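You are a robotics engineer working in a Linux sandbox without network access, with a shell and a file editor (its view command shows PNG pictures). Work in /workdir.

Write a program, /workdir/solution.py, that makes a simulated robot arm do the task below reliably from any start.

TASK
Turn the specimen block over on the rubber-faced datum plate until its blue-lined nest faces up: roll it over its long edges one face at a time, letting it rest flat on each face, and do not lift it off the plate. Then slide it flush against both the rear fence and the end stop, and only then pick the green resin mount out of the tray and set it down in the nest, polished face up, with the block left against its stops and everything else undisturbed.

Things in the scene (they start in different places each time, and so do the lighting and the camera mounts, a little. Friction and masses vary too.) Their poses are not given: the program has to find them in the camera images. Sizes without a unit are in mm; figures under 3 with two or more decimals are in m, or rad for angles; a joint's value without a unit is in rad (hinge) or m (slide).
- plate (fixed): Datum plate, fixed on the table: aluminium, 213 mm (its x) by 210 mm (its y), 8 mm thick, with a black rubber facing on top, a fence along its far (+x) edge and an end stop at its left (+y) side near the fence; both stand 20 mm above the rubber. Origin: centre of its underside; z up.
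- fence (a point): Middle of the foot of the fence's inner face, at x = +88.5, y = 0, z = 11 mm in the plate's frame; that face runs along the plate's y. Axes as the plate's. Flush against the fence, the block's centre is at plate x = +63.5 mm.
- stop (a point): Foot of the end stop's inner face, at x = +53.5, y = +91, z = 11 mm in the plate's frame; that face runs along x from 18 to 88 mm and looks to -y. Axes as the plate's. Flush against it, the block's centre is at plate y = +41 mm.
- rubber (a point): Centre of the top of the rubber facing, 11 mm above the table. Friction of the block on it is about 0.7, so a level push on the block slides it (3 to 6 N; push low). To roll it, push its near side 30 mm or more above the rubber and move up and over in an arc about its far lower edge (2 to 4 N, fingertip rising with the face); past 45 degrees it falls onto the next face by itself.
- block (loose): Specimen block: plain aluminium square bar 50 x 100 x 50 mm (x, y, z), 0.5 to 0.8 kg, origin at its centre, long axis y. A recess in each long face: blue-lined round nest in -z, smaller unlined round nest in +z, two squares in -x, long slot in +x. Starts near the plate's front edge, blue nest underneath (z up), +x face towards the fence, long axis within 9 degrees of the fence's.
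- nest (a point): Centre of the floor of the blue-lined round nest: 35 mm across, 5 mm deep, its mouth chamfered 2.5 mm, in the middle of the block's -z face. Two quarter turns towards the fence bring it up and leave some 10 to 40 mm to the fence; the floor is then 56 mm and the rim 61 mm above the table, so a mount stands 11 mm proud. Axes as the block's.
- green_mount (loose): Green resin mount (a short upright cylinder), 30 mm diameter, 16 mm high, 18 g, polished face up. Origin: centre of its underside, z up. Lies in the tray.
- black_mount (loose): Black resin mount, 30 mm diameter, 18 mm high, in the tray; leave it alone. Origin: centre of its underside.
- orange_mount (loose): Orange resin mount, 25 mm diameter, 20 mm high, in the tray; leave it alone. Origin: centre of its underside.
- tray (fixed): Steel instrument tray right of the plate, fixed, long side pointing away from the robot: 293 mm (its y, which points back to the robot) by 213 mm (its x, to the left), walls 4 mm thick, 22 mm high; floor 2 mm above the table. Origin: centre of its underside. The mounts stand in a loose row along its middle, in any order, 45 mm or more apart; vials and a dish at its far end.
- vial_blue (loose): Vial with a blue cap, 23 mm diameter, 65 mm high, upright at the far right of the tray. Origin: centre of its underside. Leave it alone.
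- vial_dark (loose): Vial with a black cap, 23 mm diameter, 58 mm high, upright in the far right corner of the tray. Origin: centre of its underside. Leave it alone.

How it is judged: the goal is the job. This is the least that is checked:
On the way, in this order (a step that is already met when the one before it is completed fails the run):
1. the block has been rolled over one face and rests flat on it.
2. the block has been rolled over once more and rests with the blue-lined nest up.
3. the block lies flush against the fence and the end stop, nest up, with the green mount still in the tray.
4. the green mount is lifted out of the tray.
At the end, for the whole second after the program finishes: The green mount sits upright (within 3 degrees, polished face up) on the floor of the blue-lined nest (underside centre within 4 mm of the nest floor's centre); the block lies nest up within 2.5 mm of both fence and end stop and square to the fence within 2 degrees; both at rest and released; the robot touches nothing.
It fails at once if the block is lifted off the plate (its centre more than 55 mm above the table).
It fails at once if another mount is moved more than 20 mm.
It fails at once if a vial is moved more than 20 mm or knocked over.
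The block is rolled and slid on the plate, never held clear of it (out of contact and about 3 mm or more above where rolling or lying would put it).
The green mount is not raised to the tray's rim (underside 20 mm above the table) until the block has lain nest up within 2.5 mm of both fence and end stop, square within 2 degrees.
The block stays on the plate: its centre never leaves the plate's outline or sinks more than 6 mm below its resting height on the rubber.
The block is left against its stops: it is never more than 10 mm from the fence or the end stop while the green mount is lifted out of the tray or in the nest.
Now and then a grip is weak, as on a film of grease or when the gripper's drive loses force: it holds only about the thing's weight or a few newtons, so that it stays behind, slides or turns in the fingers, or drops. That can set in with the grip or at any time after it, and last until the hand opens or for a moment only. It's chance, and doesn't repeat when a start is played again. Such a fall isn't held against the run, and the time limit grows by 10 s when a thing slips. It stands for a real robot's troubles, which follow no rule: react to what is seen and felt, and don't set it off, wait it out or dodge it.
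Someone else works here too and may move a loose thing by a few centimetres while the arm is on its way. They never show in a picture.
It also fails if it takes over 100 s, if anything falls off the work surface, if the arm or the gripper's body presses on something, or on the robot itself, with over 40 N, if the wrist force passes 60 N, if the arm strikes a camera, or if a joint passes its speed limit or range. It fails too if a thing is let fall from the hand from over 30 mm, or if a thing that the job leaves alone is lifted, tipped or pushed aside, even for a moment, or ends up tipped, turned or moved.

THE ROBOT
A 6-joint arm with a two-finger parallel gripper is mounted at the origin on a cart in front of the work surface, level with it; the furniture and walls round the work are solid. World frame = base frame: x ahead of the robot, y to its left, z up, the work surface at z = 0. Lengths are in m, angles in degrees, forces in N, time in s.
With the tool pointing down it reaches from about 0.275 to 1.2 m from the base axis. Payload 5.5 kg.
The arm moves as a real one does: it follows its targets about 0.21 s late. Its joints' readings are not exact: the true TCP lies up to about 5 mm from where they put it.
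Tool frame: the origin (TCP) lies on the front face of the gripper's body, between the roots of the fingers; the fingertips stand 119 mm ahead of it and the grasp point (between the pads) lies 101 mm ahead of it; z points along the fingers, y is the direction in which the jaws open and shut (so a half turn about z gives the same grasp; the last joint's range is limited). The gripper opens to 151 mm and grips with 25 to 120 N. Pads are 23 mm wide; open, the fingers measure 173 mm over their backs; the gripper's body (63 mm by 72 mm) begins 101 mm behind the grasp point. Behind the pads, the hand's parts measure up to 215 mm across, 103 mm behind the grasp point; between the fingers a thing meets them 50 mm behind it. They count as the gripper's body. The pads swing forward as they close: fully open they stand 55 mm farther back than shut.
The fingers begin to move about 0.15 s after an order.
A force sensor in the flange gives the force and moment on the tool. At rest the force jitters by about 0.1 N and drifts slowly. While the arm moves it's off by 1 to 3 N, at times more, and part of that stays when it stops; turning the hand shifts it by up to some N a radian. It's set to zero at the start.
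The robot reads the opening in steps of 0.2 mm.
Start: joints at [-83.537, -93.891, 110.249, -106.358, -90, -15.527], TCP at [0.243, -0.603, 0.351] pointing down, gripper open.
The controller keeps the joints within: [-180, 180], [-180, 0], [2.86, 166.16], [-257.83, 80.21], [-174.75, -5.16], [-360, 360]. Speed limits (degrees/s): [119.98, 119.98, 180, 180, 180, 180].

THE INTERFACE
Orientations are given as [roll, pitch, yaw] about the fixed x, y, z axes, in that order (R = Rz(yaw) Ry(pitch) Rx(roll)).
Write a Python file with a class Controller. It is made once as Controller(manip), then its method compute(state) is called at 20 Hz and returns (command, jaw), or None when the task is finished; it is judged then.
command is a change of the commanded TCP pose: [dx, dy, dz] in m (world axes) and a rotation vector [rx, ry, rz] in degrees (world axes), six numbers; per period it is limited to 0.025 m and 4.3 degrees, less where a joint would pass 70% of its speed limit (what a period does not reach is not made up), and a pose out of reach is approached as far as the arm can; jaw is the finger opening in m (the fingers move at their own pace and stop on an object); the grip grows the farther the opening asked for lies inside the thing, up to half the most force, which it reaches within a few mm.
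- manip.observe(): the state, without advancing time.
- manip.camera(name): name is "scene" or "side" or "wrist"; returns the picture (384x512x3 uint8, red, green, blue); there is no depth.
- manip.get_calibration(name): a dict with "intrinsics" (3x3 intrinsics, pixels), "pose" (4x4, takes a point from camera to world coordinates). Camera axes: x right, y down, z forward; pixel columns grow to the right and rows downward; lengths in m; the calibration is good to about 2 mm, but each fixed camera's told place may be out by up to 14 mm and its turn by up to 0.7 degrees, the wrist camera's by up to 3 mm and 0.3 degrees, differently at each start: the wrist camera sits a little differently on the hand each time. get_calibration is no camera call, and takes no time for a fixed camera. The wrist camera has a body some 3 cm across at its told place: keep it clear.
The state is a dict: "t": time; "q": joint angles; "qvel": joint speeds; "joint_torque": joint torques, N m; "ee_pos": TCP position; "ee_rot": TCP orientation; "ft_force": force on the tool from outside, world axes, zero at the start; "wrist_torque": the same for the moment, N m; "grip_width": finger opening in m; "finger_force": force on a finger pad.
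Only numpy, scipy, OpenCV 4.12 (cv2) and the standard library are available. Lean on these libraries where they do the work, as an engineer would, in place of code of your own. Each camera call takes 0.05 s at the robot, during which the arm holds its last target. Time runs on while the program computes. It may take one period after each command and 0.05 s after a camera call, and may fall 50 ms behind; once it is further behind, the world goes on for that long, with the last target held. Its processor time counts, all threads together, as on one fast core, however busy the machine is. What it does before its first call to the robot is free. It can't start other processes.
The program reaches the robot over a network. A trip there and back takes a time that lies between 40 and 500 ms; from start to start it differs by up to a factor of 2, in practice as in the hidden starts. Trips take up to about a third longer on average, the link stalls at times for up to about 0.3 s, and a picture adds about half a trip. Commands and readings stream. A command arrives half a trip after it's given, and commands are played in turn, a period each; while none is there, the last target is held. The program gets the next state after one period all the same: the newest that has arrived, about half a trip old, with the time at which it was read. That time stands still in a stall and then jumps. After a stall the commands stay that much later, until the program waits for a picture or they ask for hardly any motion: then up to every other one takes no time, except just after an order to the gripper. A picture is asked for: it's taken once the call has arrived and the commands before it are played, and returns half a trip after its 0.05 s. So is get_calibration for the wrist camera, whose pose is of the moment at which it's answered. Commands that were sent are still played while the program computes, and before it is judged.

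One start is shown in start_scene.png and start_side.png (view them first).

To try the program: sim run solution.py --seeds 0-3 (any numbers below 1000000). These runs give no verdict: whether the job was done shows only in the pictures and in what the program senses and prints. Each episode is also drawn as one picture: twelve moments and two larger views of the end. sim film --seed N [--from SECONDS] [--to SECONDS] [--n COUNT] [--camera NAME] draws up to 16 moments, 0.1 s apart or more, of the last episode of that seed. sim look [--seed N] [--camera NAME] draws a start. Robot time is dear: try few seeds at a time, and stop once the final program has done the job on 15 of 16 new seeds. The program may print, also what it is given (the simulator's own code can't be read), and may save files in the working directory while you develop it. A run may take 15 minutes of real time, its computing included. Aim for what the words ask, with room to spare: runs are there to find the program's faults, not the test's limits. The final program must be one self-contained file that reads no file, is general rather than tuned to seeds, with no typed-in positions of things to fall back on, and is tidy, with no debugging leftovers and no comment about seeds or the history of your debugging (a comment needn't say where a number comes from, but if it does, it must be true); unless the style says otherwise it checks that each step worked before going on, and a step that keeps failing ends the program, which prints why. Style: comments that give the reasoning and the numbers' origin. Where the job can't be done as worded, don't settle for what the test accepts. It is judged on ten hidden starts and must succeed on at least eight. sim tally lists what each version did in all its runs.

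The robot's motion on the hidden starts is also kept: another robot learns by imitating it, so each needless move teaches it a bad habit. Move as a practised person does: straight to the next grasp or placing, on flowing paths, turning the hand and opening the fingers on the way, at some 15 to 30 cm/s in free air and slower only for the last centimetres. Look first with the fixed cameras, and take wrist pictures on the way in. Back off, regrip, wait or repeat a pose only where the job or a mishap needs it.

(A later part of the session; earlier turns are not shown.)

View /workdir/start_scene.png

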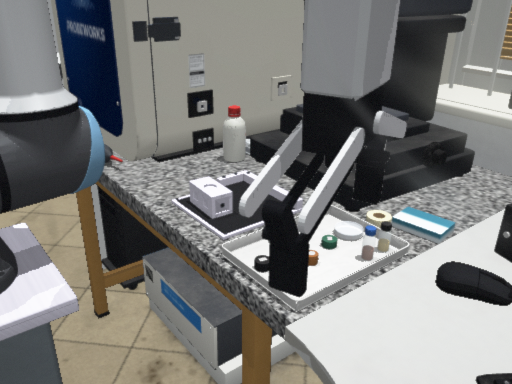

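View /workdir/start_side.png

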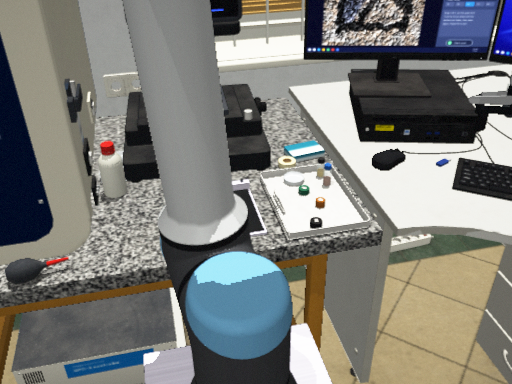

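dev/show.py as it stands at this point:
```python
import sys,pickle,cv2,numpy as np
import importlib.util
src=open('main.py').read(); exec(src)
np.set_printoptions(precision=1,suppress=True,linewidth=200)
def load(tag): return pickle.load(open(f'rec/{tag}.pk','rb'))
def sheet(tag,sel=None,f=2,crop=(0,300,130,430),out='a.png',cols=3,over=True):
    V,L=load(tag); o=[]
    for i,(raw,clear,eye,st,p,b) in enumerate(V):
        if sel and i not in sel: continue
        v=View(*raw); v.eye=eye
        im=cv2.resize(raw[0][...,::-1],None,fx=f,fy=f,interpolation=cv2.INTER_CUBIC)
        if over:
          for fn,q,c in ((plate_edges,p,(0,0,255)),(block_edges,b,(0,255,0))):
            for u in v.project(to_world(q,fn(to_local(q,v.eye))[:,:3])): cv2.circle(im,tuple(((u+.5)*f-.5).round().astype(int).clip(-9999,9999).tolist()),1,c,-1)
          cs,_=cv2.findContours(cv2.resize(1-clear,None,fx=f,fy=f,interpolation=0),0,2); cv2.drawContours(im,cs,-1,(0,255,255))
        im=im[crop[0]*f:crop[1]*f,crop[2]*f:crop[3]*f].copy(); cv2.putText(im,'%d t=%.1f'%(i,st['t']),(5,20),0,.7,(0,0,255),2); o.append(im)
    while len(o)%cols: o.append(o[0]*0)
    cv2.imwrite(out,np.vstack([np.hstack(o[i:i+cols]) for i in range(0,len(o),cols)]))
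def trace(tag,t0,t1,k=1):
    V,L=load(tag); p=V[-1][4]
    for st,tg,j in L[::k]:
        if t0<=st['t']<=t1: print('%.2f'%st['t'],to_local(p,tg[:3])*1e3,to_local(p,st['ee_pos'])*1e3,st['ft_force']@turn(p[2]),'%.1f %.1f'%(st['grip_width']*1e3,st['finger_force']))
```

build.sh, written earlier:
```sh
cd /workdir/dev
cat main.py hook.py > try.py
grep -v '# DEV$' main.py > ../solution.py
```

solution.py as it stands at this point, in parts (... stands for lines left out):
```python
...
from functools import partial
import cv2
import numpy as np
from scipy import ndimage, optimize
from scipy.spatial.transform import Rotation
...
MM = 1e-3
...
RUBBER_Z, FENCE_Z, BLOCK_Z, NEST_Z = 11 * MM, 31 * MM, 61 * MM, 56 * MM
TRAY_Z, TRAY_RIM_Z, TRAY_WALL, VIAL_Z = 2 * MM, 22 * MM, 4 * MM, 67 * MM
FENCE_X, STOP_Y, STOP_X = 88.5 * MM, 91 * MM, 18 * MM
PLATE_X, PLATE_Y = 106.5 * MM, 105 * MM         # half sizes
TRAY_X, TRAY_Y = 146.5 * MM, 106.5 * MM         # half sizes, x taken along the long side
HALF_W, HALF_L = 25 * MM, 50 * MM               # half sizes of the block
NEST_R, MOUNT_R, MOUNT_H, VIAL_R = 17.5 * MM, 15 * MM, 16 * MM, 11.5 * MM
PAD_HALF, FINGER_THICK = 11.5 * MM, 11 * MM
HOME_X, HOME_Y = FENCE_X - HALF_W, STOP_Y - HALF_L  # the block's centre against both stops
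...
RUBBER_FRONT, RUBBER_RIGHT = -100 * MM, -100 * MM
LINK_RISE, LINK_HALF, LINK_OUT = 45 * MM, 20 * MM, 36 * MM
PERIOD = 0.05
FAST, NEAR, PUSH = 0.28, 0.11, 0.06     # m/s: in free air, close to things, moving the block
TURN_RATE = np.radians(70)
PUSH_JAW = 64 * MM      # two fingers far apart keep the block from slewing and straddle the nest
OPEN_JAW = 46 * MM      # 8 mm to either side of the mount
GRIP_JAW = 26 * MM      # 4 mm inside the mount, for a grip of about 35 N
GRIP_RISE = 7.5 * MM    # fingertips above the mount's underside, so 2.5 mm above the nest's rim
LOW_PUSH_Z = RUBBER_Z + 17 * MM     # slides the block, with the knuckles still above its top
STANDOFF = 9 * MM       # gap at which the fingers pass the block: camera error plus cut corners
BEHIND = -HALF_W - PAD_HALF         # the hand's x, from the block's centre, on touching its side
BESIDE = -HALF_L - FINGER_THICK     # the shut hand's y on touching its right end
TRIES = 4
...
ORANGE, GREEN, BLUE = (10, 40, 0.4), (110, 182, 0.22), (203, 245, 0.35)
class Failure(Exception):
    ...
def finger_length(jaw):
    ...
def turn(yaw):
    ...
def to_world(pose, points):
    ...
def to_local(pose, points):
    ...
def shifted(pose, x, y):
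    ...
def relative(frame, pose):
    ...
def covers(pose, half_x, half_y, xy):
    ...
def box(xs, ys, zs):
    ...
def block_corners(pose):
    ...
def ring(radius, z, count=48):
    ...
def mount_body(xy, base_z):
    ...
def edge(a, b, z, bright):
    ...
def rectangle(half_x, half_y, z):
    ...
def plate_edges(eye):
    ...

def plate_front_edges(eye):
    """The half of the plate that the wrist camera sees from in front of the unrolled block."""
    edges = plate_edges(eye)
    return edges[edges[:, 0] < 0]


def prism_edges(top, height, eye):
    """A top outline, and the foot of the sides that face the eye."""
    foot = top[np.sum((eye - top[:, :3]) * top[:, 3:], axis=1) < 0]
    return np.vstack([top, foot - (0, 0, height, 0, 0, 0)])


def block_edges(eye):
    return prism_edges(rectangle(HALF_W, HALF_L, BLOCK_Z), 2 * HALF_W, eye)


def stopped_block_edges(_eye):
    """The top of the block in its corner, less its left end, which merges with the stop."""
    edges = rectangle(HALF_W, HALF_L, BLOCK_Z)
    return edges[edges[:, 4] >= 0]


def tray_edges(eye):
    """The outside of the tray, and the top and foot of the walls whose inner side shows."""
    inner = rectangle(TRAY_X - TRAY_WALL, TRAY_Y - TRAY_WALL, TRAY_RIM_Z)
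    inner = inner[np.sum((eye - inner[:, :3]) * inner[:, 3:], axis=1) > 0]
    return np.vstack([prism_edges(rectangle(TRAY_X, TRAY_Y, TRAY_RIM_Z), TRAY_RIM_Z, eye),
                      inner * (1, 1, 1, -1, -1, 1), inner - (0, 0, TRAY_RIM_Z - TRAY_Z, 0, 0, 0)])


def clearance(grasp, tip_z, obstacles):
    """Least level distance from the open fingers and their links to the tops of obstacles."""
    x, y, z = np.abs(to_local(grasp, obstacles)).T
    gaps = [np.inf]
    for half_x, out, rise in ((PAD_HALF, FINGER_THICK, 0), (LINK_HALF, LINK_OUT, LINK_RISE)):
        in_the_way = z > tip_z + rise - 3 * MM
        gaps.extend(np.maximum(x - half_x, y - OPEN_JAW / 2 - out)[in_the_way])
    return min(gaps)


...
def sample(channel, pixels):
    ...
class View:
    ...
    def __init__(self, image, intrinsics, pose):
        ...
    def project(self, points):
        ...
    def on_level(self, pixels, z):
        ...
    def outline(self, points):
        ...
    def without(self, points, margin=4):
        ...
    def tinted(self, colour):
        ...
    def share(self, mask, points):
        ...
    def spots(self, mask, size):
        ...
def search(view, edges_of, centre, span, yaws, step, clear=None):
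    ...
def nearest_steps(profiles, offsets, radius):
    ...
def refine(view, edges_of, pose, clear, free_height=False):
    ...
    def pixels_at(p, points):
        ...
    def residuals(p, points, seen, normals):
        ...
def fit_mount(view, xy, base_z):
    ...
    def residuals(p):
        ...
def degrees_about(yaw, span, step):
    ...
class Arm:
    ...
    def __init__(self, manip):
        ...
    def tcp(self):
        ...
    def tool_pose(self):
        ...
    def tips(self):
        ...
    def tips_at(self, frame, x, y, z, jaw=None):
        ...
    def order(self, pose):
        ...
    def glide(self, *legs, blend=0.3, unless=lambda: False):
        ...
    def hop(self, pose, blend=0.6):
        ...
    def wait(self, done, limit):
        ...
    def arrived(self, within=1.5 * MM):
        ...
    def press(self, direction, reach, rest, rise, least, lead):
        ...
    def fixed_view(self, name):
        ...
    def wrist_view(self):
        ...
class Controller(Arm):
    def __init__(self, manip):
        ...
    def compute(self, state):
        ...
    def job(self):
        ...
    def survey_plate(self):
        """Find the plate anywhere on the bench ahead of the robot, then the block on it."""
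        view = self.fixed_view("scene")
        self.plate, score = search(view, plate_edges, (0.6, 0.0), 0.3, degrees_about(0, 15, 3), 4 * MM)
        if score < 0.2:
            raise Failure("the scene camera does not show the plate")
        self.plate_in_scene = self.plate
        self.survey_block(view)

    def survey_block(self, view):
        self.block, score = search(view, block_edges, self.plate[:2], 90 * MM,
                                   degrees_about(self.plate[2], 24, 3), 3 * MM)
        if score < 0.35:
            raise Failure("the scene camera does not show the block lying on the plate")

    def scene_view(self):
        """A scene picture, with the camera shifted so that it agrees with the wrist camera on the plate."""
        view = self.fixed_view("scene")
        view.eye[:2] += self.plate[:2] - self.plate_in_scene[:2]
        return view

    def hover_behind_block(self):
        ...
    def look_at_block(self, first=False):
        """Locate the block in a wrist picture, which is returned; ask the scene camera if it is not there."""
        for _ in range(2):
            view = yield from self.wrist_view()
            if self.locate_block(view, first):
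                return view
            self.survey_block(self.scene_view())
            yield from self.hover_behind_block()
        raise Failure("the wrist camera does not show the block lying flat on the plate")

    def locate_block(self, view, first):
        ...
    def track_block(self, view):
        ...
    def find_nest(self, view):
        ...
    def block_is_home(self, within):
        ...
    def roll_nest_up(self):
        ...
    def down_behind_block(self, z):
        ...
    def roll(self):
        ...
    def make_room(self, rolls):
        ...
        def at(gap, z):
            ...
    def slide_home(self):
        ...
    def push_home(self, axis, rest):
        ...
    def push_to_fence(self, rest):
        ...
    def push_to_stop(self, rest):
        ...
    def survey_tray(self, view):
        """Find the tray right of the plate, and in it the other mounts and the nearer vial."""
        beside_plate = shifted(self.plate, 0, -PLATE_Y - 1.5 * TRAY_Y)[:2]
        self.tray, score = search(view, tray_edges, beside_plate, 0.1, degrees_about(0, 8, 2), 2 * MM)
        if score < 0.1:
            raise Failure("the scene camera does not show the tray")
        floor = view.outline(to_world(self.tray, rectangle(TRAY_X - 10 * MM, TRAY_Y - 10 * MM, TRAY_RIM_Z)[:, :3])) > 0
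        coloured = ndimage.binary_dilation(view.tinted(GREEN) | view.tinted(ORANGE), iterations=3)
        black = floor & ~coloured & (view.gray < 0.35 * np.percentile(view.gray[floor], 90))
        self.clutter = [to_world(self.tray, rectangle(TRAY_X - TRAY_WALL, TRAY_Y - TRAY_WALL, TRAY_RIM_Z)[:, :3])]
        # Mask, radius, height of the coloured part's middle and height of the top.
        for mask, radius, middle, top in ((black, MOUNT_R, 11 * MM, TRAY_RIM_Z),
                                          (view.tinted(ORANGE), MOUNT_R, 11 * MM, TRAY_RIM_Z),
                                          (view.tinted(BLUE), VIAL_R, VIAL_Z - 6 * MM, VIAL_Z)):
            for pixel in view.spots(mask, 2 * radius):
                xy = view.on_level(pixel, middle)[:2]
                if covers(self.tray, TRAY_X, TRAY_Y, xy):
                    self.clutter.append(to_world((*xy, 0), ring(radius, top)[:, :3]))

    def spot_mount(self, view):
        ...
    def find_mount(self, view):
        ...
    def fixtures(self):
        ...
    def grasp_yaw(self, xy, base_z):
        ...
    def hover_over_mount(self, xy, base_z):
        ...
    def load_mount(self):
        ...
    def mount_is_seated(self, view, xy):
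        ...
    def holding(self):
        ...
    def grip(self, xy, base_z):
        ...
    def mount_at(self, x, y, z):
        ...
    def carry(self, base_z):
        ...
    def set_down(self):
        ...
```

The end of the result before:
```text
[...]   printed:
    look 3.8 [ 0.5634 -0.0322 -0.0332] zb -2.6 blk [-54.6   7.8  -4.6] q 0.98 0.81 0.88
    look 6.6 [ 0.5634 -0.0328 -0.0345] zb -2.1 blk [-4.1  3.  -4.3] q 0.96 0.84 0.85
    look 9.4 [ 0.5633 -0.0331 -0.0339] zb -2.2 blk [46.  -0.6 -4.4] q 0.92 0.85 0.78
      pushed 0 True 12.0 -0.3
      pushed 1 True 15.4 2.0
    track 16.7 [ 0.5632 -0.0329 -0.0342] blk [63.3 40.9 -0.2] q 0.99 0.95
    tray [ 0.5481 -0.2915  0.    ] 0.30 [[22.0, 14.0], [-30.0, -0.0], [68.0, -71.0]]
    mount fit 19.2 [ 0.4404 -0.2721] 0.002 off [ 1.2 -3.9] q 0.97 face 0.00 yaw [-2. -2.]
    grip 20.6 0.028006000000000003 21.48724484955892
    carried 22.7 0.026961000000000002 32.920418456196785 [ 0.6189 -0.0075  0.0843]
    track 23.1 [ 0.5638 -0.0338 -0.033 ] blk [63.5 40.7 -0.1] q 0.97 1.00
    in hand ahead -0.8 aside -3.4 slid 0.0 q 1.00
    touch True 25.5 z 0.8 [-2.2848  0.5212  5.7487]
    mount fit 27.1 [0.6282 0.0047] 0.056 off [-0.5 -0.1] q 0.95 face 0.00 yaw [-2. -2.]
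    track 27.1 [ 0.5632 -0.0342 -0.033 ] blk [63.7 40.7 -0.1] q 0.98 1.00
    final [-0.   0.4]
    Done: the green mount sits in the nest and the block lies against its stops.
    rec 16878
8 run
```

```bash
cd /workdir/dev; cat > t6.py <<'E'
from show import *
np.set_printoptions(precision=3)
def dr(v,items,f=3):
    im=cv2.resize(v.img[...,::-1],None,fx=f,fy=f,interpolation=cv2.INTER_CUBIC)
    for fn,q,c in items:
        for u in v.project(to_world(q,fn(to_local(q,v.eye))[:,:3]))[::2]: cv2.circle(im,tuple(((u+.5)*f-.5).round().astype(int).tolist()),1,c,-1)
    return im
if __name__=='__main__':
  V,L=load('10006'); raw,_,_,_,p,b=V[0]; v=View(*raw); v.img=raw[0]; print(p,b)
  print(search(v, plate_edges, (0.6, 0.0), 0.3, degrees_about(0, 15, 3), 4 * MM),search(v, block_edges, p[:2], .09, degrees_about(p[2], 24, 3), 3 * MM))
  a=dr(v,[(plate_edges,p,(0,0,255)),(block_edges,b,(0,255,0))])[200:900,200:1100]
  V,L=load('21034'); raw,_,eye,_,p,b=V[5]; v=View(*raw); v.eye=eye; v.img=raw[0]
  c=dr(v,[(tray_edges,np.array([.5387,-.2654,0]),(0,0,255))])[300:1000,400:1300]
  cv2.imwrite('a.png',np.hstack([a,c]))
E
python3 t6.py
```

View /workdir/dev/a.png

```text
[ 0.56 -0.02  0.  ] [ 0.5   -0.044  0.157]
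(array([ 0.56, -0.02,  0.  ]), np.float32(0.48742044)) (array([ 0.5  , -0.044,  0.157]), np.float32(0.3135245))
```

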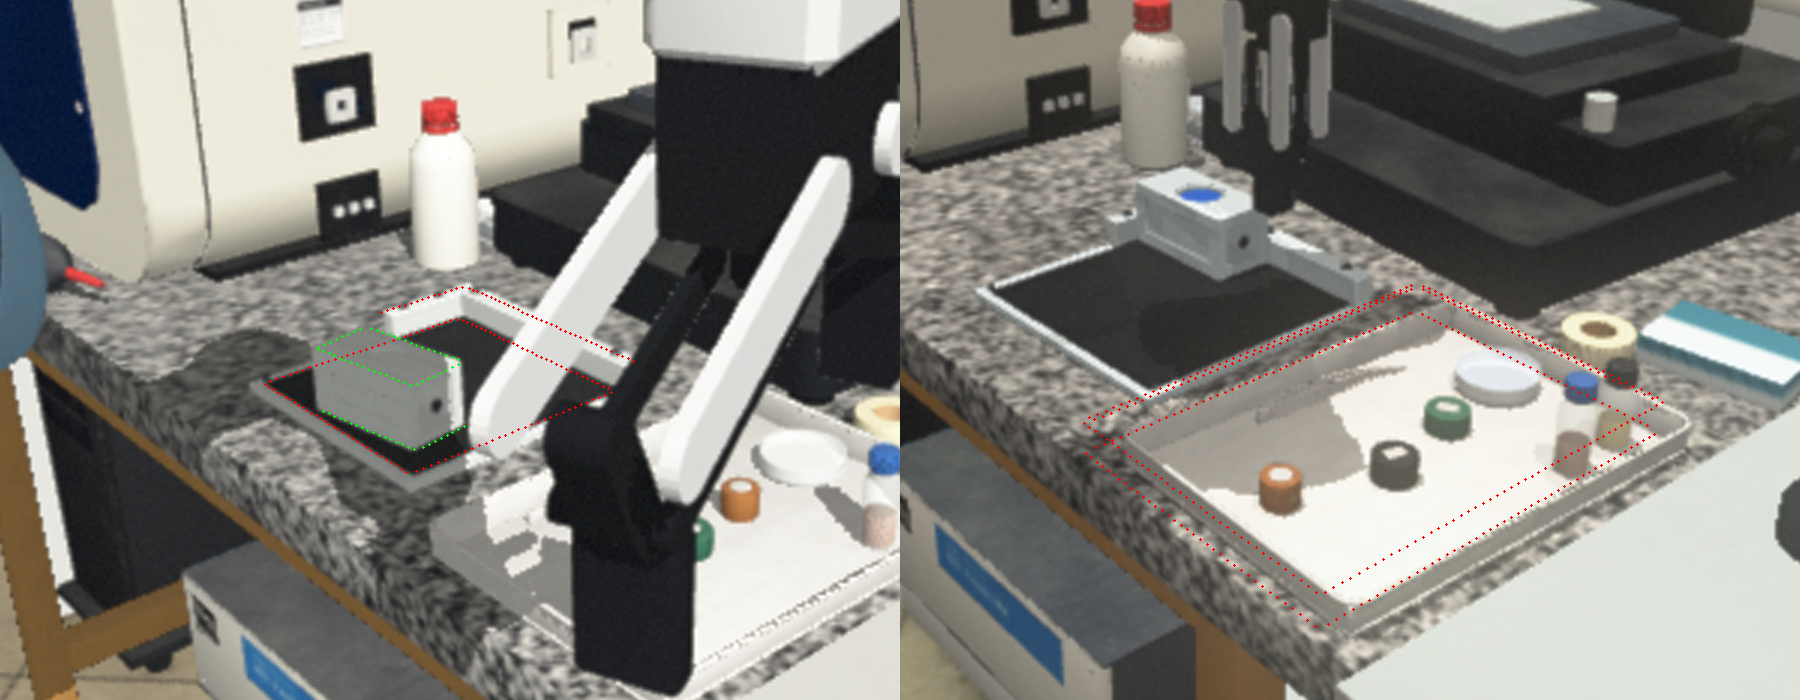

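```bash
cd /workdir/dev; cat > t7.py <<'E'
from show import *
import glob
np.set_printoptions(precision=0)
def parts(eye):
    rim=rectangle(TRAY_X,TRAY_Y,TRAY_RIM_Z); fac=np.sum((eye-rim[:,:3])*rim[:,3:],axis=1)<0
    inner=rectangle(TRAY_X-4*MM,TRAY_Y-4*MM,TRAY_RIM_Z); vis=np.sum((eye-inner[:,:3])*inner[:,3:],axis=1)>0
    return dict(near=rim[fac],far=rim[~fac],foot=rim[fac]-(0,0,TRAY_RIM_Z,0,0,0),inn=inner[vis]*(1,1,1,-1,-1,1),floor=inner[vis]-(0,0,.02,0,0,0))
VAR={'all':('near far foot inn floor',2),'all1':('near far foot inn floor',1),'noinn':('near far foot floor',1),'nf':('near floor far',1),'n2':('near near floor foot far',1),'n':('near floor',1)}
print(list(VAR))
for f in sorted(glob.glob('rec/*.pk')):
    V,L=pickle.load(open(f,'rb'))
    sc=[x for x in V[1:] if abs(x[0][1][0,0]-473)<1]
    if not sc: continue
    raw,clear,eye,st,p,b=sc[0]; v=View(*raw); v.eye=eye
    vial=[v.on_level(px,.061)[:2] for px in v.spots(v.tinted(BLUE),.023)]; vial=[x for x in vial if x[1]<-.3 and .5<x[0]<.7][0]
    line=f[4:9]
    for k,(names,ys) in VAR.items():
        fn=lambda e:np.vstack([parts(e)[n] for n in names.split()])
        q,s=search(v,fn,shifted(p,0,-PLATE_Y-1.5*TRAY_Y)[:2],.08,degrees_about(0,5 if ys==1 else 6,ys),.002)
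        line+=' | %s %2d %.2f'%(relative(q,(*vial,0))[:2]*1e3,round(np.degrees(q[2])),s)
    print(line)
E
python3 t7.py
```

```text
['all', 'all1', 'noinn', 'nf', 'n2', 'n']
01531 | [ 64. -73.]  0 0.31 | [ 64. -73.]  0 0.31 | [ 62. -75.]  0 0.40 | [ 64. -75.]  0 0.56 | [ 62. -75.]  0 0.46 | [ 66. -73.]  0 0.57
01694 | [ 62. -66.]  0 0.27 | [ 62. -66.]  0 0.27 | [ 62. -68.]  0 0.36 | [ 66. -68.]  0 0.53 | [ 62. -68.]  0 0.43 | [ 66. -68.]  0 0.55
03209 | [ 73. -68.]  0 0.35 | [ 73. -70.]  1 0.35 | [ 71. -72.]  1 0.39 | [ 73. -70.]  1 0.49 | [ 73. -70.]  1 0.42 | [ 75. -68.]  1 0.60
03292 | [ 63. -69.]  0 0.26 | [ 63. -69.]  0 0.26 | [ 63. -83.]  0 0.30 | [  68. -179.] -4 0.31 | [ 77. -69.]  0 0.33 | [ 80. -72.] -1 0.40
04641 | [ 70. -70.] -2 0.28 | [ 66. -72.] -1 0.30 | [ 66. -74.] -1 0.36 | [ 68. -54.] -1 0.33 | [ 68. -71.] -2 0.32 | [ 70. -54.] -1 0.42
05770 | [ 71. -70.] -2 0.32 | [ 70. -72.] -1 0.33 | [ 70. -72.] -1 0.31 | [ 72. -74.] -1 0.28 | [ 71. -68.] -2 0.36 | [ 73. -68.] -2 0.52
05889 | [ 75. -78.] -2 0.25 | [ 74. -79.] -1 0.27 | [ 74. -79.] -1 0.29 | [ 74. -81.] -1 0.33 | [ 76. -79.] -1 0.34 | [ 76. -77.] -1 0.47
06012 | [ 71. -73.]  0 0.33 | [ 72. -70.] -1 0.36 | [ 72. -72.] -1 0.41 | [ 72. -72.] -1 0.35 | [ 72. -70.] -1 0.42 | [ 74. -70.] -1 0.42
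07514 | [ 66. -70.]  0 0.24 | [ 66. -70.]  0 0.24 | [ 62. -76.]  0 0.34 | [ 66. -72.]  0 0.51 | [ 66. -74.]  0 0.37 | [ 68. -72.]  0 0.52
07682 | [ 69. -76.]  0 0.32 | [ 69. -76.]  0 0.32 | [ 69. -76.]  0 0.39 | [ 69. -74.]  0 0.45 | [ 69. -76.]  0 0.42 | [ 73. -74.]  0 0.53
08590 | [ 64. -69.]  0 0.25 | [ 64. -69.]  0 0.25 | [ 64. -73.]  0 0.34 | [ 64. -69.]  0 0.43 | [ 64. -71.]  0 0.37 | [ 64. -69.]  0 0.41
10583 | [ 65. -74.]  0 0.27 | [ 65. -74.]  0 0.27 | [ 63. -80.]  0 0.38 | [ 63. -76.]  0 0.55 | [ 63. -78.]  0 0.44 | [ 63. -76.]  0 0.52
10684 | [ 73. -74.] -2 0.24 | [ 71. -75.] -1 0.26 | [ 69. -77.] -1 0.28 | [ 69. -77.] -1 0.33 | [ 75. -75.] -1 0.30 | [ 75. -73.] -1 0.40
11568 | [ 66. -78.]  0 0.22 | [ 66. -78.]  0 0.22 | [ 62. -78.]  0 0.38 | [ 64. -76.]  0 0.37 | [ 62. -78.]  0 0.39 | [ 78. -62.]  0 0.45
13147 | [ 70. -74.]  0 0.44 | [ 70. -74.]  0 0.44 | [ 70. -74.]  0 0.50 | [ 70. -72.]  0 0.51 | [ 70. -74.]  0 0.52 | [ 72. -72.]  0 0.59
13306 | [ 72. -68.]  0 0.36 | [ 72. -68.]  0 0.36 | [ 73. -69.] -1 0.37 | [ 73. -67.] -1 0.56 | [ 73. -69.] -1 0.45 | [ 72. -68.]  0 0.64
13484 | [ 67. -72.] -2 0.29 | [ 65. -73.] -1 0.30 | [ 67. -74.] -2 0.31 | [ 65. -74.] -2 0.55 | [ 65. -74.] -2 0.39 | [ 63. -73.] -1 0.59
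14702 | [ 70. -69.]  0 0.43 | [ 70. -69.]  0 0.43 | [ 70. -71.]  0 0.50 | [ 68. -70.]  1 0.44 | [ 72. -71.]  0 0.50 | [ 74. -69.]  0 0.53
16878 | [ 68. -71.]  0 0.30 | [ 68. -71.]  0 0.30 | [ 68. -73.]  0 0.41 | [ 71. -70.] -1 0.54 | [ 68. -73.]  0 0.46 | [ 71. -70.] -1 0.53
17409 | [ 65. -68.]  0 0.36 | [ 65. -68.]  0 0.36 | [ 63. -70.]  0 0.41 | [ 65. -70.]  0 0.57 | [ 63. -70.]  0 0.46 | [ 67. -70.]  0 0.63
18653 | [ 68. -71.]  0 0.40 | [ 68. -71.]  0 0.40 | [ 68. -71.]  0 0.44 | [ 68. -71.]  0 0.54 | [ 68. -71.]  0 0.48 | [ 70. -69.]  0 0.62
21034 | [  64. -100.]  0 0.24 | [  63. -101.]  1 0.24 | [ 67. -76.] -2 0.27 | [ 65. -72.] -2 0.42 | [ 65. -76.] -2 0.32 | [ 63. -72.] -2 0.39
22195 | [ 77. -76.]  2 0.36 | [ 77. -76.]  2 0.36 | [ 77. -76.]  2 0.38 | [ 79. -76.]  2 0.36 | [ 79. -76.]  2 0.41 | [ 80. -72.]  1 0.55
```

```bash
cd /workdir/dev; python3 - <<'E'
exec(open('ed.py').read())
between("def tray_edges(","def clearance",'''def tray_edges(eye):
    """The outside of the tray and the far edges of its floor.

    The near rim, bright against its own shaded wall, is the surest edge and counts twice.
    """
    rim = rectangle(TRAY_X, TRAY_Y, TRAY_RIM_Z)
    floor = rectangle(TRAY_X - TRAY_WALL, TRAY_Y - TRAY_WALL, TRAY_Z)
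    return np.vstack([prism_edges(rim, TRAY_RIM_Z, eye), rim[facing(rim, eye)], floor[~facing(floor, eye)]])


''')
between("def prism_edges(","def block_edges",'''def facing(outline, eye):
    """Which samples of an outline with inward normals lie on sides that face the eye."""
    return np.sum((eye - outline[:, :3]) * outline[:, 3:], axis=1) < 0


def prism_edges(top, height, eye):
    """A top outline, and the foot of the sides that face the eye."""
    return np.vstack([top, top[facing(top, eye)] - (0, 0, height, 0, 0, 0)])


''')
rep("beside_plate, 0.1, degrees_about(0, 8, 2), 2 * MM)","beside_plate, 90 * MM, degrees_about(0, 4, 1), 2 * MM)")
rep("""        black = floor & ~coloured & (view.gray < 0.35 * np.percentile(view.gray[floor], 90))
""","""        value = view.hsv[..., 2]
        black = floor & ~coloured & (value < 0.33 * np.percentile(value[floor], 90))
""")
between("        self.survey_block(view)\n","    def scene_view",'''        # The block starts within the front half of the rubber.
        self.survey_block(view, shifted(self.plate, RUBBER_FRONT / 2, 0), 45 * MM)

    def survey_block(self, view, near, span):
        """The best match will do, since a block in shadow scores low and the wrist camera checks it."""
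        self.block, _ = search(view, block_edges, near[:2], span, degrees_about(near[2], 18, 3), 3 * MM)
        print('survey block', (relative(self.plate, self.block) * (1e3, 1e3, 57.3)).round(1), _)  # DEV

''')
rep("self.survey_block(self.scene_view())","self.survey_block(self.scene_view(), self.plate, 90 * MM)")
rep("if score < 0.2:\n            raise Failure(\"the scene camera does not show the plate\")","if score < 0.15:\n            raise Failure(\"the scene camera does not show the plate\")")
save()
E
cat > t8.py <<'E'
from show import *
import glob
np.set_printoptions(precision=3)
for f in sorted(glob.glob('rec/*.pk')):
    V,L=pickle.load(open(f,'rb'))
    v=View(*V[0][0])
    # margin of the plate search over its best rival
    p,s=search(v, plate_edges, (0.6, 0.0), 0.3, degrees_about(0, 15, 3), 4 * MM)
    riv=max(search(v, plate_edges, p[:2]+np.array(d)*.17, 0.13, degrees_about(0, 15, 3), 4 * MM)[1] for d in ((1,1),(1,-1),(-1,1),(-1,-1),(0,1),(0,-1),(1,0),(-1,0)))
    print(f[4:9],'%.2f rival %.2f'%(s,riv),end=' ')
    sc=[x for x in V[1:] if abs(x[0][1][0,0]-473)<1]
    if not sc: print(); continue
    raw,clear,eye,st,p,b=sc[0]; v=View(*raw); v.eye=eye
    c=Controller.__new__(Controller); c.plate=p; c.survey_tray(v)
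E
python3 t8.py; sh build.sh; sed -n '/^class Arm/,$p' ../solution.py
```

```text
01531 0.48 rival 0.31 tray [ 0.541 -0.293  0.   ] 0.46 [[-31.0, -8.0], [34.0, 22.0], [62.0, -75.0]]
01694 0.47 rival 0.29 tray [ 0.563 -0.283  0.   ] 0.43 [[-34.0, -24.0], [-93.0, 24.0], [62.0, -68.0]]
03209 0.51 rival 0.29 tray [ 0.559 -0.293  0.017] 0.42 [[-102.0, -5.0], [27.0, 1.0], [73.0, -70.0]]
03292 0.46 rival 0.37 tray [ 0.548 -0.316  0.   ] 0.33 [[-25.0, -16.0], [-94.0, 28.0], [77.0, -69.0]]
04641 0.46 rival 0.30 tray [ 0.543 -0.298 -0.035] 0.32 [[32.0, 4.0], [-105.0, 5.0], [68.0, -71.0]]
05770 0.45 rival 0.34 tray [ 0.539 -0.306 -0.035] 0.36 [[-110.0, -8.0], [29.0, 3.0], [71.0, -68.0]]
05889 0.38 rival 0.27 tray [ 0.546 -0.304 -0.017] 0.34 [[-38.0, -22.0], [28.0, 9.0], [76.0, -79.0]]
06012 0.44 rival 0.36 tray [ 0.551 -0.303 -0.017] 0.42 [[27.0, -7.0], [-39.0, -10.0], [72.0, -70.0]]
07514 0.48 rival 0.27 tray [ 0.558 -0.293  0.   ] 0.37 [[22.0, -10.0], [-35.0, -19.0], [66.0, -74.0]]
07682 0.69 rival 0.33 tray [ 0.546 -0.291  0.   ] 0.42 [[-39.0, -19.0], [39.0, 21.0], [69.0, -76.0]]
08590 0.43 rival 0.26 tray [ 0.542 -0.289  0.   ] 0.37 [[38.0, 5.0], [-106.0, 4.0], [64.0, -71.0]]
10006 0.49 rival 0.36 
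10583 0.55 rival 0.33 tray [ 0.549 -0.296  0.   ] 0.44 [[-99.0, 21.0], [-40.0, -11.0], [63.0, -78.0]]
10684 0.46 rival 0.27 tray [ 0.543 -0.297 -0.017] 0.30 [[-108.0, 10.0], [-37.0, -22.0], [75.0, -75.0]]
11568 0.66 rival 0.34 tray [ 0.56 -0.29  0.  ] 0.39 [[34.0, 20.0], [-97.0, 12.0], [62.0, -78.0]]
13147 0.54 rival 0.31 tray [ 0.556 -0.297  0.   ] 0.52 [[21.0, 12.0], [-106.0, 7.0], [70.0, -74.0]]
13306 0.50 rival 0.31 tray [ 0.548 -0.288 -0.017] 0.45 [[-109.0, 5.0], [-32.0, -15.0], [73.0, -69.0]]
13484 0.49 rival 0.32 tray [ 0.553 -0.293 -0.035] 0.39 [[-40.0, 1.0], [40.0, 1.0], [65.0, -74.0]]
14702 0.38 rival 0.27 tray [ 0.56 -0.3   0.  ] 0.50 [[32.0, -4.0], [-36.0, -12.0], [72.0, -71.0]]
16878 0.52 rival 0.29 tray [ 0.548 -0.289  0.   ] 0.46 [[22.0, 12.0], [-30.0, -2.0], [68.0, -73.0]]
17409 0.54 rival 0.35 tray [ 0.56  -0.286  0.   ] 0.46 [[20.0, 14.0], [-45.0, -11.0], [63.0, -70.0]]
18653 0.55 rival 0.34 tray [ 0.545 -0.292  0.   ] 0.48 [[-111.0, 8.0], [-29.0, -15.0], [68.0, -71.0]]
21034 0.48 rival 0.33 tray [ 0.541 -0.287 -0.035] 0.32 [[-28.0, -20.0], [-92.0, 7.0], [65.0, -76.0]]
22195 0.54 rival 0.30 tray [ 0.551 -0.305  0.035] 0.41 [[43.0, 10.0], [-25.0, -25.0], [79.0, -76.0]]
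class Arm:
    """Motions and pictures. Motions are generators that yield one command per period."""

    def __init__(self, manip):
        self.manip = manip
        self.state = manip.observe()
        self.target = self.tcp()
        self.jaw = self.state["grip_width"]
        self.z_bias = 0.0   # how much too high the wrist camera's told place is
        calibration = manip.get_calibration("wrist")
        self.wrist_intrinsics = calibration["intrinsics"]
        self.wrist_mount = np.linalg.inv(self.tool_pose()) @ calibration["pose"]

    def tcp(self):
        return np.array([*self.state["ee_pos"], np.radians(self.state["ee_rot"][2])])

    def tool_pose(self):
        pose = np.eye(4)
        pose[:3, :3] = Rotation.from_euler("xyz", self.state["ee_rot"], degrees=True).as_matrix()
        pose[:3, 3] = self.state["ee_pos"]
        return pose

    def tips(self):
        """The point between the fingertips."""
        return self.state["ee_pos"] - (0, 0, finger_length(self.state["grip_width"]))

    def tips_at(self, frame, x, y, z, jaw=None):
        """The hand's pose that puts that point at (x, y, z) of `frame`, square to the frame."""
        length = finger_length(self.jaw if jaw is None else jaw)
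        return np.array([*to_world(frame, (x, y, z + length)), frame[2]])

    def order(self, pose):
        change, self.target = pose - self.target, pose
        return np.array([*change[:3], 0, 0, np.degrees(change[3])]), self.jaw

    def glide(self, *legs, blend=0.3, unless=lambda: False):
        """Flow through (pose, speed) legs, rounding starts, stops and corners over `blend` seconds."""
        poses, times = [self.target], [0.0]
        for pose, speed in legs:
            change = pose - poses[-1]
            times.append(times[-1] + max(np.linalg.norm(change[:3]) / speed, abs(change[3]) / TURN_RATE, 1e-3))
            poses.append(pose)
        window = np.hanning(round(blend / PERIOD) + 2)[1:-1]
        clock = np.arange(2 - len(window), times[-1] / PERIOD + len(window)) * PERIOD
        path = [np.convolve(np.interp(clock, times, axis), window / window.sum(), "valid")
                for axis in np.transpose(poses)]
        for pose in np.transpose(path):
            if unless():
                return
            yield self.order(pose)

    def hop(self, pose, blend=0.6):
        """Go to a pose in free air, first rising straight up if it is higher."""
        rise = pose[2] - self.target[2]
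        legs = [(self.target + (0, 0, rise, 0), 1.3 * NEAR)] if rise > 5 * MM else []
        yield from self.glide(*legs, (pose, FAST), blend=blend)

    def wait(self, done, limit):
        """Hold the target until `done`, for at most `limit` seconds; returns whether it came true."""
        deadline = self.state["t"] + limit
        while not done() and self.state["t"] < deadline:
            yield self.order(self.target)
        return done()

    def arrived(self, within=1.5 * MM):
        """Whether the hand is at its target; a turn counts as it moves the camera, 0.1 m off the axis."""
        return np.linalg.norm((self.target - self.tcp()) * (1, 1, 1, 0.1)) < within

    def press(self, direction, reach, rest, rise, least, lead):
        """Creep on until something stops the hand; returns whether anything did within `reach`.

        That is when the resistance (from the reading at `rest`) has climbed by `rise` from its lowest,
        so that steady friction does not count, and is at least `least`. The arm yields like a spring,
        so keeping the target within `lead` of the hand caps the force however late the readings come.
        The hand lags by about 0.35 s, which sets the speed.
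        """
        step, start, lowest = np.array([*direction, 0.0]), self.target, np.inf
        for _ in range(round(4 / PERIOD)):
            resistance = (rest - self.state["ft_force"]) @ direction
            lowest = min(lowest, resistance)
            if resistance > np.clip(lowest + rise, least, 20):
                return True
            if (self.tcp() - start) @ step > reach:
                break
            room = lead - (self.target - self.tcp()) @ step
            yield self.order(self.target + step * np.clip(room, 0, lead * PERIOD / 0.35))
        return False

    def fixed_view(self, name):
        calibration = self.manip.get_calibration(name)
        return View(self.manip.camera(name), calibration["intrinsics"], calibration["pose"])

    def wrist_view(self):
        """A wrist picture, taken once the hand is slow enough for its pose to be known."""
        if not (yield from self.wait(self.arrived, 2.5)):
            raise Failure("the arm does not reach its target")
        image = self.manip.camera("wrist")
        self.state = self.manip.observe()
        tool = self.tool_pose()
        tool[2, 3] -= self.z_bias
        view = View(image, self.wrist_intrinsics, tool @ self.wrist_mount)
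        gap, tip = self.state["grip_width"] / 2, finger_length(self.state["grip_width"])
        knuckle = tip - LINK_RISE
        pad = box((-PAD_HALF, PAD_HALF), (gap, gap + FINGER_THICK), (tip, knuckle))
        inner = box((-PAD_HALF / 2, PAD_HALF / 2), (3 * MM, FINGER_THICK), [0])
        outer = box((-LINK_HALF, LINK_HALF), (FINGER_THICK, LINK_OUT), [0])
        links = [np.vstack([root, root + (0, gap, knuckle)]) for root in (inner, outer)]
        for part in (pad, *links):
            for side in (-1, 1):
                view.clear = view.without((part * (1, side, 1)) @ tool[:3, :3].T + tool[:3, 3], margin=3)
        return view


class Controller(Arm):
    def __init__(self, manip):
        super().__init__(manip)
        self.plate = self.block = self.tray = None
        self.plate_in_scene = None  # where the scene camera puts the plate, which reveals its error
        self.clutter = []           # points on the tops of the things in the tray to keep clear of
        self.steps = self.job()

    def compute(self, state):
        self.state = state
        try:
            return next(self.steps, None)
        except Failure as failure:
            print(f"Stopped: {failure}.")
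            return None

    def job(self):
        self.survey_plate()
        yield from self.roll_nest_up()
        yield from self.slide_home()
        yield from self.load_mount()
        print("Done: the green mount sits in the nest and the block lies against its stops.")

    # ------------------------------------------------------------ finding the block

    def survey_plate(self):
        """Find the plate anywhere on the bench ahead of the robot, then the block on it."""
        view = self.fixed_view("scene")
        self.plate, score = search(view, plate_edges, (0.6, 0.0), 0.3, degrees_about(0, 15, 3), 4 * MM)
        if score < 0.15:
            raise Failure("the scene camera does not show the plate")
        self.plate_in_scene = self.plate
        # The block starts within the front half of the rubber.
        self.survey_block(view, shifted(self.plate, RUBBER_FRONT / 2, 0), 45 * MM)

    def survey_block(self, view, near, span):
        """The best match will do, since a block in shadow scores low and the wrist camera checks it."""
        self.block, _ = search(view, block_edges, near[:2], span, degrees_about(near[2], 18, 3), 3 * MM)

    def scene_view(self):
        """A scene picture, with the camera shifted so that it agrees with the wrist camera on the plate."""
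        view = self.fixed_view("scene")
        view.eye[:2] += self.plate[:2] - self.plate_in_scene[:2]
        return view

    def hover_behind_block(self):
        """The scene camera may be 30 mm out, so the fingers stay above the block until it is seen closely."""
        yield from self.hop(self.tips_at(self.block, BEHIND - STANDOFF, 0, BLOCK_Z + 25 * MM), blend=0.8)

    def look_at_block(self, first=False):
        """Locate the block in a wrist picture, which is returned; ask the scene camera if it is not there."""
        for _ in range(2):
            view = yield from self.wrist_view()
            if self.locate_block(view, first):
                return view
            self.survey_block(self.scene_view(), self.plate, 90 * MM)
            yield from self.hover_behind_block()
        raise Failure("the wrist camera does not show the block lying flat on the plate")

    def locate_block(self, view, first):
        """Update the block, the plate and the camera's height; returns whether the picture allowed it.

        The height follows from the rubber's apparent width; both its sides show well while rolling.
        """
        block, score = search(view, block_edges, self.block[:2], 75 * MM, degrees_about(self.block[2], 24, 3), 2 * MM)
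        round_block, plate = view.without(block_corners(block)), self.plate
        if first:
            plate, _ = search(view, plate_front_edges, plate[:2], 60 * MM, degrees_about(plate[2], 6, 2), 2 * MM,
                              round_block)
        plate, rise, plate_fit = refine(view, plate_edges, plate, round_block, free_height=True)
        view.eye[2] -= rise
        block, _, block_fit = refine(view, block_edges, block, view.clear)
        if min(score, plate_fit, block_fit) < 0.35:
            return False
        self.block, self.plate, self.z_bias = block, plate, self.z_bias + rise
        return True

    def track_block(self, view):
        """Update the plate and the block when the block is near the fence, whose edges resemble its own."""
        self.plate, _, plate_fit = refine(view, plate_edges, self.plate, view.without(block_corners(self.block)))
        self.block, _, block_fit = refine(view, stopped_block_edges, self.block, view.clear)
        if min(plate_fit, block_fit) < 0.2:
            raise Failure("the wrist camera does not show the block by its stops")

    def find_nest(self, view):
        """The centre of the blue nest if it shows on top of the block, else None."""
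        for pixel in view.spots(view.tinted(BLUE), 2 * NEST_R):
            xy = view.on_level(pixel, NEST_Z)[:2]
            if covers(self.block, HALF_W, HALF_L, xy):
                return xy
        return None

    def block_is_home(self, within):
        """Whether both gaps are under `within`. The block cannot be inside a stop: that is misreading."""
        x, y, yaw = relative(self.plate, self.block)
        gaps = np.array([HOME_X - x, HOME_Y - y])
        return gaps.max() < within and gaps.min() > -2 * within and abs(yaw) < np.radians(1.2)

    # ------------------------------------------------------------ rolling

    def roll_nest_up(self):
        self.jaw = PUSH_JAW
        yield from self.hover_behind_block()
        yield from self.look_at_block(first=True)
        rolls = 0
        for _ in range(2 + TRIES):
            before = self.block
            if not (yield from self.make_room(max(2 - rolls, 1))):
                yield from self.roll()
            view = yield from self.look_at_block()
            if self.find_nest(view) is not None:
                return
            # A roll carries the block on by its width; a push that only slides it, by under half that.
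            rolls += relative(before, self.block)[0] > 1.5 * HALF_W
        raise Failure("the block will not roll nest up")

    def down_behind_block(self, z):
        """Legs that bring the fingertips down to `z` by the block's near side, passing above its top."""
        over = self.tips_at(self.block, BEHIND - STANDOFF, 0, BLOCK_Z + 12 * MM)
        return [(over, NEAR), (self.tips_at(self.block, BEHIND - STANDOFF, 0, z), NEAR)]

    def roll(self):
        """Tip the block over its far lower edge and end behind it, ready for the next push.

        The fingertips follow a point of the near face round that edge, 10 degrees past the balance.
        The point creeps up the face, so that friction helps to tip the block and does not wedge it.
        """
        start, end = 31 * MM, 41 * MM
        legs = self.down_behind_block(RUBBER_Z + start)
        for tilt, height in zip(np.radians(np.linspace(0, 55, 12)), np.linspace(start, end, 12)):
            x = HALF_W - 2 * HALF_W * np.cos(tilt) + height * np.sin(tilt)
            z = 2 * HALF_W * np.sin(tilt) + height * np.cos(tilt)
            legs.append((self.tips_at(self.block, x - PAD_HALF, 0, RUBBER_Z + z), PUSH))
        yield from self.glide(*legs)
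        self.block = shifted(self.block, 2 * HALF_W, 0)
        yield from self.glide((self.tips_at(self.block, BEHIND - STANDOFF, 0, BLOCK_Z + 12 * MM), NEAR))

    def make_room(self, rolls):
        """If the rolls to come would land the block on the fence or the stop, slide it away from there.

        Returns whether it had to.
        """
        landing = to_local(self.plate, block_corners(shifted(self.block, rolls * 2 * HALF_W, 0)))
        over_x, over_y = landing[:, :2].max(axis=0) - (FENCE_X, STOP_Y)
        if over_y > -3 * MM:
            self.jaw, side, contact, distance = 0.0, np.array([0, 1]), -BESIDE, over_y + 10 * MM
        elif over_x > -4 * MM:
            side, contact, distance = np.array([1, 0]), -BEHIND, over_x + 10 * MM
        else:
            return False

        def at(gap, z):
            return self.tips_at(self.block, *side * (contact + gap), z)

        high = BLOCK_Z + 18 * MM
        yield from self.hop(at(STANDOFF, high))
        yield from self.glide((at(STANDOFF, LOW_PUSH_Z), NEAR), (at(-distance, LOW_PUSH_Z + MM), PUSH / 2))
        yield from self.glide((at(STANDOFF - distance, LOW_PUSH_Z), PUSH), (at(STANDOFF - distance, high), NEAR))
        self.block, self.jaw = shifted(self.block, *-distance * side), PUSH_JAW
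        yield from self.hover_behind_block()
        return True

    # ------------------------------------------------------------ sliding

    def slide_home(self):
        for _ in range(TRIES):
            rest = self.state["ft_force"]
            yield from self.push_to_fence(rest)
            yield from self.push_to_stop(rest)
            view = yield from self.wrist_view()
            nest = self.find_nest(view)
            if nest is None:
                raise Failure("the nest no longer faces up")
            self.block = np.array([*nest, self.plate[2]])
            self.track_block(view)
            # From here the right end is seen edge-on, and the nest tells the block's place better.
            self.block[:2] = nest
            if self.block_is_home(1.5 * MM):
                return
        raise Failure("the block will not lie flush against the fence and the stop")

    def push_home(self, axis, rest):
        """Creep over the last millimetres until a stop adds to the 3 to 6 N of sliding friction.

        The hand yields by about 1 mm for 11 N towards the fence and for 7 N towards the stop.
        """
        lead = (2 * MM, 3.2 * MM)[axis]
        ok = yield from self.press(turn(self.plate[2])[:, axis], 10 * MM, rest, rise=5, least=9, lead=lead)

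    def push_to_fence(self, rest):
        """Push with two fingers held parallel to the fence, which squares the block on the way."""
        self.jaw = PUSH_JAW
        y = relative(self.plate, self.block)[1]
        # Rising a little keeps the fingers' friction from pressing the block onto the rubber.
        end = self.tips_at(self.plate, HOME_X + BEHIND - 3 * MM, y, LOW_PUSH_Z + MM)
        yield from self.glide(*self.down_behind_block(LOW_PUSH_Z - MM), (end, 0.7 * PUSH))
        yield from self.push_home(0, rest)
        self.block = shifted(self.plate, HOME_X, y)

    def push_to_stop(self, rest):
        """Go round the corner, push the right end along the fence and leave towards the tray."""
        self.jaw = 0.0
        home = shifted(self.plate, HOME_X, HOME_Y)
        x = -4 * MM     # pushing on the robot's side of the centre steers the far end onto the fence
        wide = BESIDE - STANDOFF - 3 * MM
        yield from self.glide((self.tips_at(self.block, BEHIND - STANDOFF, -2 * MM, LOW_PUSH_Z, PUSH_JAW), NEAR),
                              (self.tips_at(self.block, BEHIND - STANDOFF, wide, LOW_PUSH_Z), NEAR),
                              (self.tips_at(self.block, x + MM, wide, LOW_PUSH_Z), NEAR),
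                              (self.tips_at(home, x, BESIDE - 3 * MM, LOW_PUSH_Z), PUSH))
        yield from self.push_home(1, rest)
        self.block = home
        yield from self.glide((self.tips_at(home, x, BESIDE - STANDOFF, LOW_PUSH_Z), PUSH),
                              (self.tips_at(home, x, BESIDE - 25 * MM, BLOCK_Z + 15 * MM), 1.5 * NEAR))

    # ------------------------------------------------------------ finding the mount

    def survey_tray(self, view):
        """Find the tray right of the plate, and in it the other mounts and the nearer vial."""
        beside_plate = shifted(self.plate, 0, -PLATE_Y - 1.5 * TRAY_Y)[:2]
        self.tray, score = search(view, tray_edges, beside_plate, 90 * MM, degrees_about(0, 4, 1), 2 * MM)
        if score < 0.1:
            raise Failure("the scene camera does not show the tray")
        floor = view.outline(to_world(self.tray, rectangle(TRAY_X - 10 * MM, TRAY_Y - 10 * MM, TRAY_RIM_Z)[:, :3])) > 0
        coloured = ndimage.binary_dilation(view.tinted(GREEN) | view.tinted(ORANGE), iterations=3)
        value = view.hsv[..., 2]
        black = floor & ~coloured & (value < 0.33 * np.percentile(value[floor], 90))
        self.clutter = [to_world(self.tray, rectangle(TRAY_X - TRAY_WALL, TRAY_Y - TRAY_WALL, TRAY_RIM_Z)[:, :3])]
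        # Mask, radius, height of the coloured part's middle and height of the top.
        for mask, radius, middle, top in ((black, MOUNT_R, 11 * MM, TRAY_RIM_Z),
                                          (view.tinted(ORANGE), MOUNT_R, 11 * MM, TRAY_RIM_Z),
                                          (view.tinted(BLUE), VIAL_R, VIAL_Z - 6 * MM, VIAL_Z)):
            for pixel in view.spots(mask, 2 * radius):
                xy = view.on_level(pixel, middle)[:2]
                if covers(self.tray, TRAY_X, TRAY_Y, xy):
                    self.clutter.append(to_world((*xy, 0), ring(radius, top)[:, :3]))

    def spot_mount(self, view):
        """Where the green mount lies and the height of what it lies on, or None if it does not show."""
        supports = ((NEST_Z, self.block, NEST_R / 2, NEST_R / 2), (BLOCK_Z, self.block, HALF_W, HALF_L),
                    (RUBBER_Z, self.plate, PLATE_X, PLATE_Y), (TRAY_Z, self.tray, TRAY_X, TRAY_Y),
                    (0.0, self.plate, 1.6 * PLATE_X, 3 * PLATE_Y))
        for pixel in view.spots(view.tinted(GREEN), 2 * MOUNT_R):
            for z, *extent in supports:
                xy = view.on_level(pixel, z + MOUNT_H / 2)[:2]
                if covers(*extent, xy):
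                    return xy, z
        return None

    def find_mount(self, view):
        """The mount's place in this picture, failing that in one from a fixed camera."""
        place = (self.spot_mount(view) or self.spot_mount(self.scene_view())
                 or self.spot_mount(self.fixed_view("side")))
        if place is None:
            raise Failure("no camera shows the green mount")
        return place

    def fixtures(self):
        """Points on the upper edges of the plate, its fence and stop, and the block."""
        fence = rectangle((PLATE_X - FENCE_X) / 2, PLATE_Y, FENCE_Z)[:, :3] + ((PLATE_X + FENCE_X) / 2, 0, 0)
        stop = edge((STOP_X, STOP_Y), (FENCE_X, STOP_Y), FENCE_Z, (0, 1))[:, :3]
        return np.vstack([to_world(self.plate, np.vstack([fence, stop, rectangle(PLATE_X, PLATE_Y, RUBBER_Z)[:, :3]])),
                          to_world(self.block, rectangle(HALF_W, HALF_L, BLOCK_Z)[:, :3])])

    def grasp_yaw(self, xy, base_z):
        """The hand's present yaw, turned only as far as it takes to clear what stands near by 8 mm."""
        obstacles = np.vstack([*self.clutter, self.fixtures()])
        now = self.target[3]
        yaws = [yaw for yaw in degrees_about(now, 180, 10) if abs(yaw) < np.radians(100)]
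        return max(yaws, key=lambda yaw: min(clearance((*xy, yaw), base_z + GRIP_RISE, obstacles), 8 * MM)
                   - MM * abs(yaw - now))

    def hover_over_mount(self, xy, base_z):
        """Go above the mount and measure it; returns the picture, its place and the height it stands at."""
        self.jaw = OPEN_JAW
        for _ in range(TRIES):
            # From a little short of the mount the fingers do not hide it, even if it has been moved.
            height = max(VIAL_Z + 5 * MM, base_z + 55 * MM)
            yield from self.hop(self.tips_at((*xy, self.grasp_yaw(xy, base_z)), -8 * MM, 0, height))
            view = yield from self.wrist_view()
            expected, (xy, base_z) = xy, self.find_mount(view)
            xy, quality = fit_mount(view, xy, base_z)
            # The polished face shows the metal specimen in the middle of the green resin.
            middle = to_world((*xy, 0), ring(3 * MM, base_z + MOUNT_H)[:, :3])
            if quality > 0.6 and view.share(view.tinted(GREEN), middle) < 0.5:
                if abs(self.grasp_yaw(xy, base_z) - self.target[3]) < np.radians(25):
                    return view, xy, base_z
            elif np.linalg.norm(xy - expected) < 3 * MM:    # in full view and at rest, yet no fit
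                break
        raise Failure("the green mount does not stand upright, polished face up")

    # ------------------------------------------------------------ moving the mount

    def load_mount(self):
        view = self.scene_view()
        self.survey_tray(view)
        place = self.find_mount(view)
        for _ in range(1 + TRIES):
            view, xy, base_z = yield from self.hover_over_mount(*place)
            if base_z == NEST_Z and self.mount_is_seated(view, xy):
                return
            if (yield from self.grip(xy, base_z)) and (yield from self.carry(base_z)) and (yield from self.set_down()):
                place = self.block[:2], NEST_Z
            else:
                print("The mount slipped out of the fingers; looking for it.")
                self.jaw = OPEN_JAW
                place = self.find_mount((yield from self.wrist_view()))
        raise Failure("the green mount could not be seated in the nest")

    def mount_is_seated(self, view, xy):
        """The nest leaves 2.5 mm of play; a mount that appears nearly that far out may ride on the chamfer."""
        view.clear = view.without(mount_body(xy, NEST_Z))
        self.track_block(view)
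        if not self.block_is_home(2.5 * MM):
            raise Failure("the block has left its stops")
        return np.linalg.norm(xy - self.block[:2]) < 2 * MM

    def holding(self):
        """Empty fingers shut to their order and feel nothing; a weak grip feels little but stays wide."""
        return self.state["finger_force"] > 5 or self.state["grip_width"] > GRIP_JAW + 2 * MM

    def grip(self, xy, base_z):
        """Go down round the mount and close the fingers; returns whether it is between them."""
        grasp = (*xy, self.grasp_yaw(xy, base_z))
        if clearance(grasp, base_z + GRIP_RISE, self.fixtures()) < 0:
            raise Failure("the green mount lies where the fingers do not fit")
        # The pads swing forward as they close, so the heights are those of the closed grip.
        tips_at = partial(self.tips_at, grasp, 0, 0, jaw=2 * MOUNT_R)
        yield from self.glide((tips_at(self.tips()[2] - 12 * MM), NEAR), (tips_at(base_z + MOUNT_H + 5 * MM), 1.3 * NEAR),
                              (tips_at(base_z + GRIP_RISE), PUSH))
        yield from self.wait(partial(self.arrived, 4 * MM), 1)
        self.jaw = GRIP_JAW
        yield from self.wait(lambda: self.state["finger_force"] > 10 or not self.holding(), 0.8)
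        return self.holding()

    def mount_at(self, x, y, z):
        """The hand's pose for the held mount's underside at (x, y, z) of the block."""
        return self.tips_at(self.block, x, y, z + GRIP_RISE, jaw=2 * MOUNT_R)

    def carry(self, base_z):
        """Lift the mount clear of its neighbours and take it over the nest; returns whether it is still held."""
        x, y, _ = to_local(self.block, self.target[:3])
        distance = np.hypot(x, y)
        # Reach full height before the block's end, or at once when starting closer than that.
        nearing = min(1, (HALF_L + 40 * MM) / distance)
        high = BLOCK_Z + 16 * MM
        lift = self.target + (0, 0, (high if distance < 0.15 else TRAY_RIM_Z + 22 * MM) - base_z, 0)
        yield from self.glide((lift, 1.3 * NEAR), (self.mount_at(x * nearing, y * nearing, high), FAST),
                              (self.mount_at(0, 0, high), 0.7 * FAST), blend=0.5, unless=lambda: not self.holding())
        return self.holding()

    def set_down(self):
        """Centre the mount on the nest, lower it until it touches and let go; returns whether it was held so far.

        Mount and nest are measured in one picture, so the camera's mounting error cancels. The pads
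        centre the mount sideways but leave it where it was fore and aft, so if it appears further
        forward it has slid down.
        """
        view = yield from self.wrist_view()
        if not self.holding():
            return False
        hand, tips = self.tcp()[[0, 1, 3]], self.tips()
        base_z = tips[2] - GRIP_RISE
        xy, quality = fit_mount(view, tips[:2], base_z)
        ahead, aside, _ = relative(hand, (*xy, 0))
        slope = (view.eye[2] - base_z - MOUNT_H) / to_local(hand, view.eye)[0]
        slid = np.clip(ahead * slope, 0, MOUNT_H - GRIP_RISE)
        view.clear = view.without(mount_body(xy, base_z))
        self.track_block(view)
        rest = self.state["ft_force"]
        yield from self.glide((self.mount_at(0, -aside, BLOCK_Z + 1.5 * MM + slid), PUSH), blend=0.2)
        touched = yield from self.press(np.array([0, 0, -1]), 12 * MM + slid, rest, rise=2.5, least=2, lead=1.4 * MM)
        if not touched:
            raise Failure("the mount finds no floor in the nest")
        self.jaw = OPEN_JAW
        yield self.order(np.array([*self.target[:2], self.tcp()[2] + 0.5 * MM, self.target[3]]))
        if not (yield from self.wait(lambda: self.state["grip_width"] > 2 * MOUNT_R + 4 * MM, 1.5)):
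            raise Failure("the fingers do not open")
        return True
```

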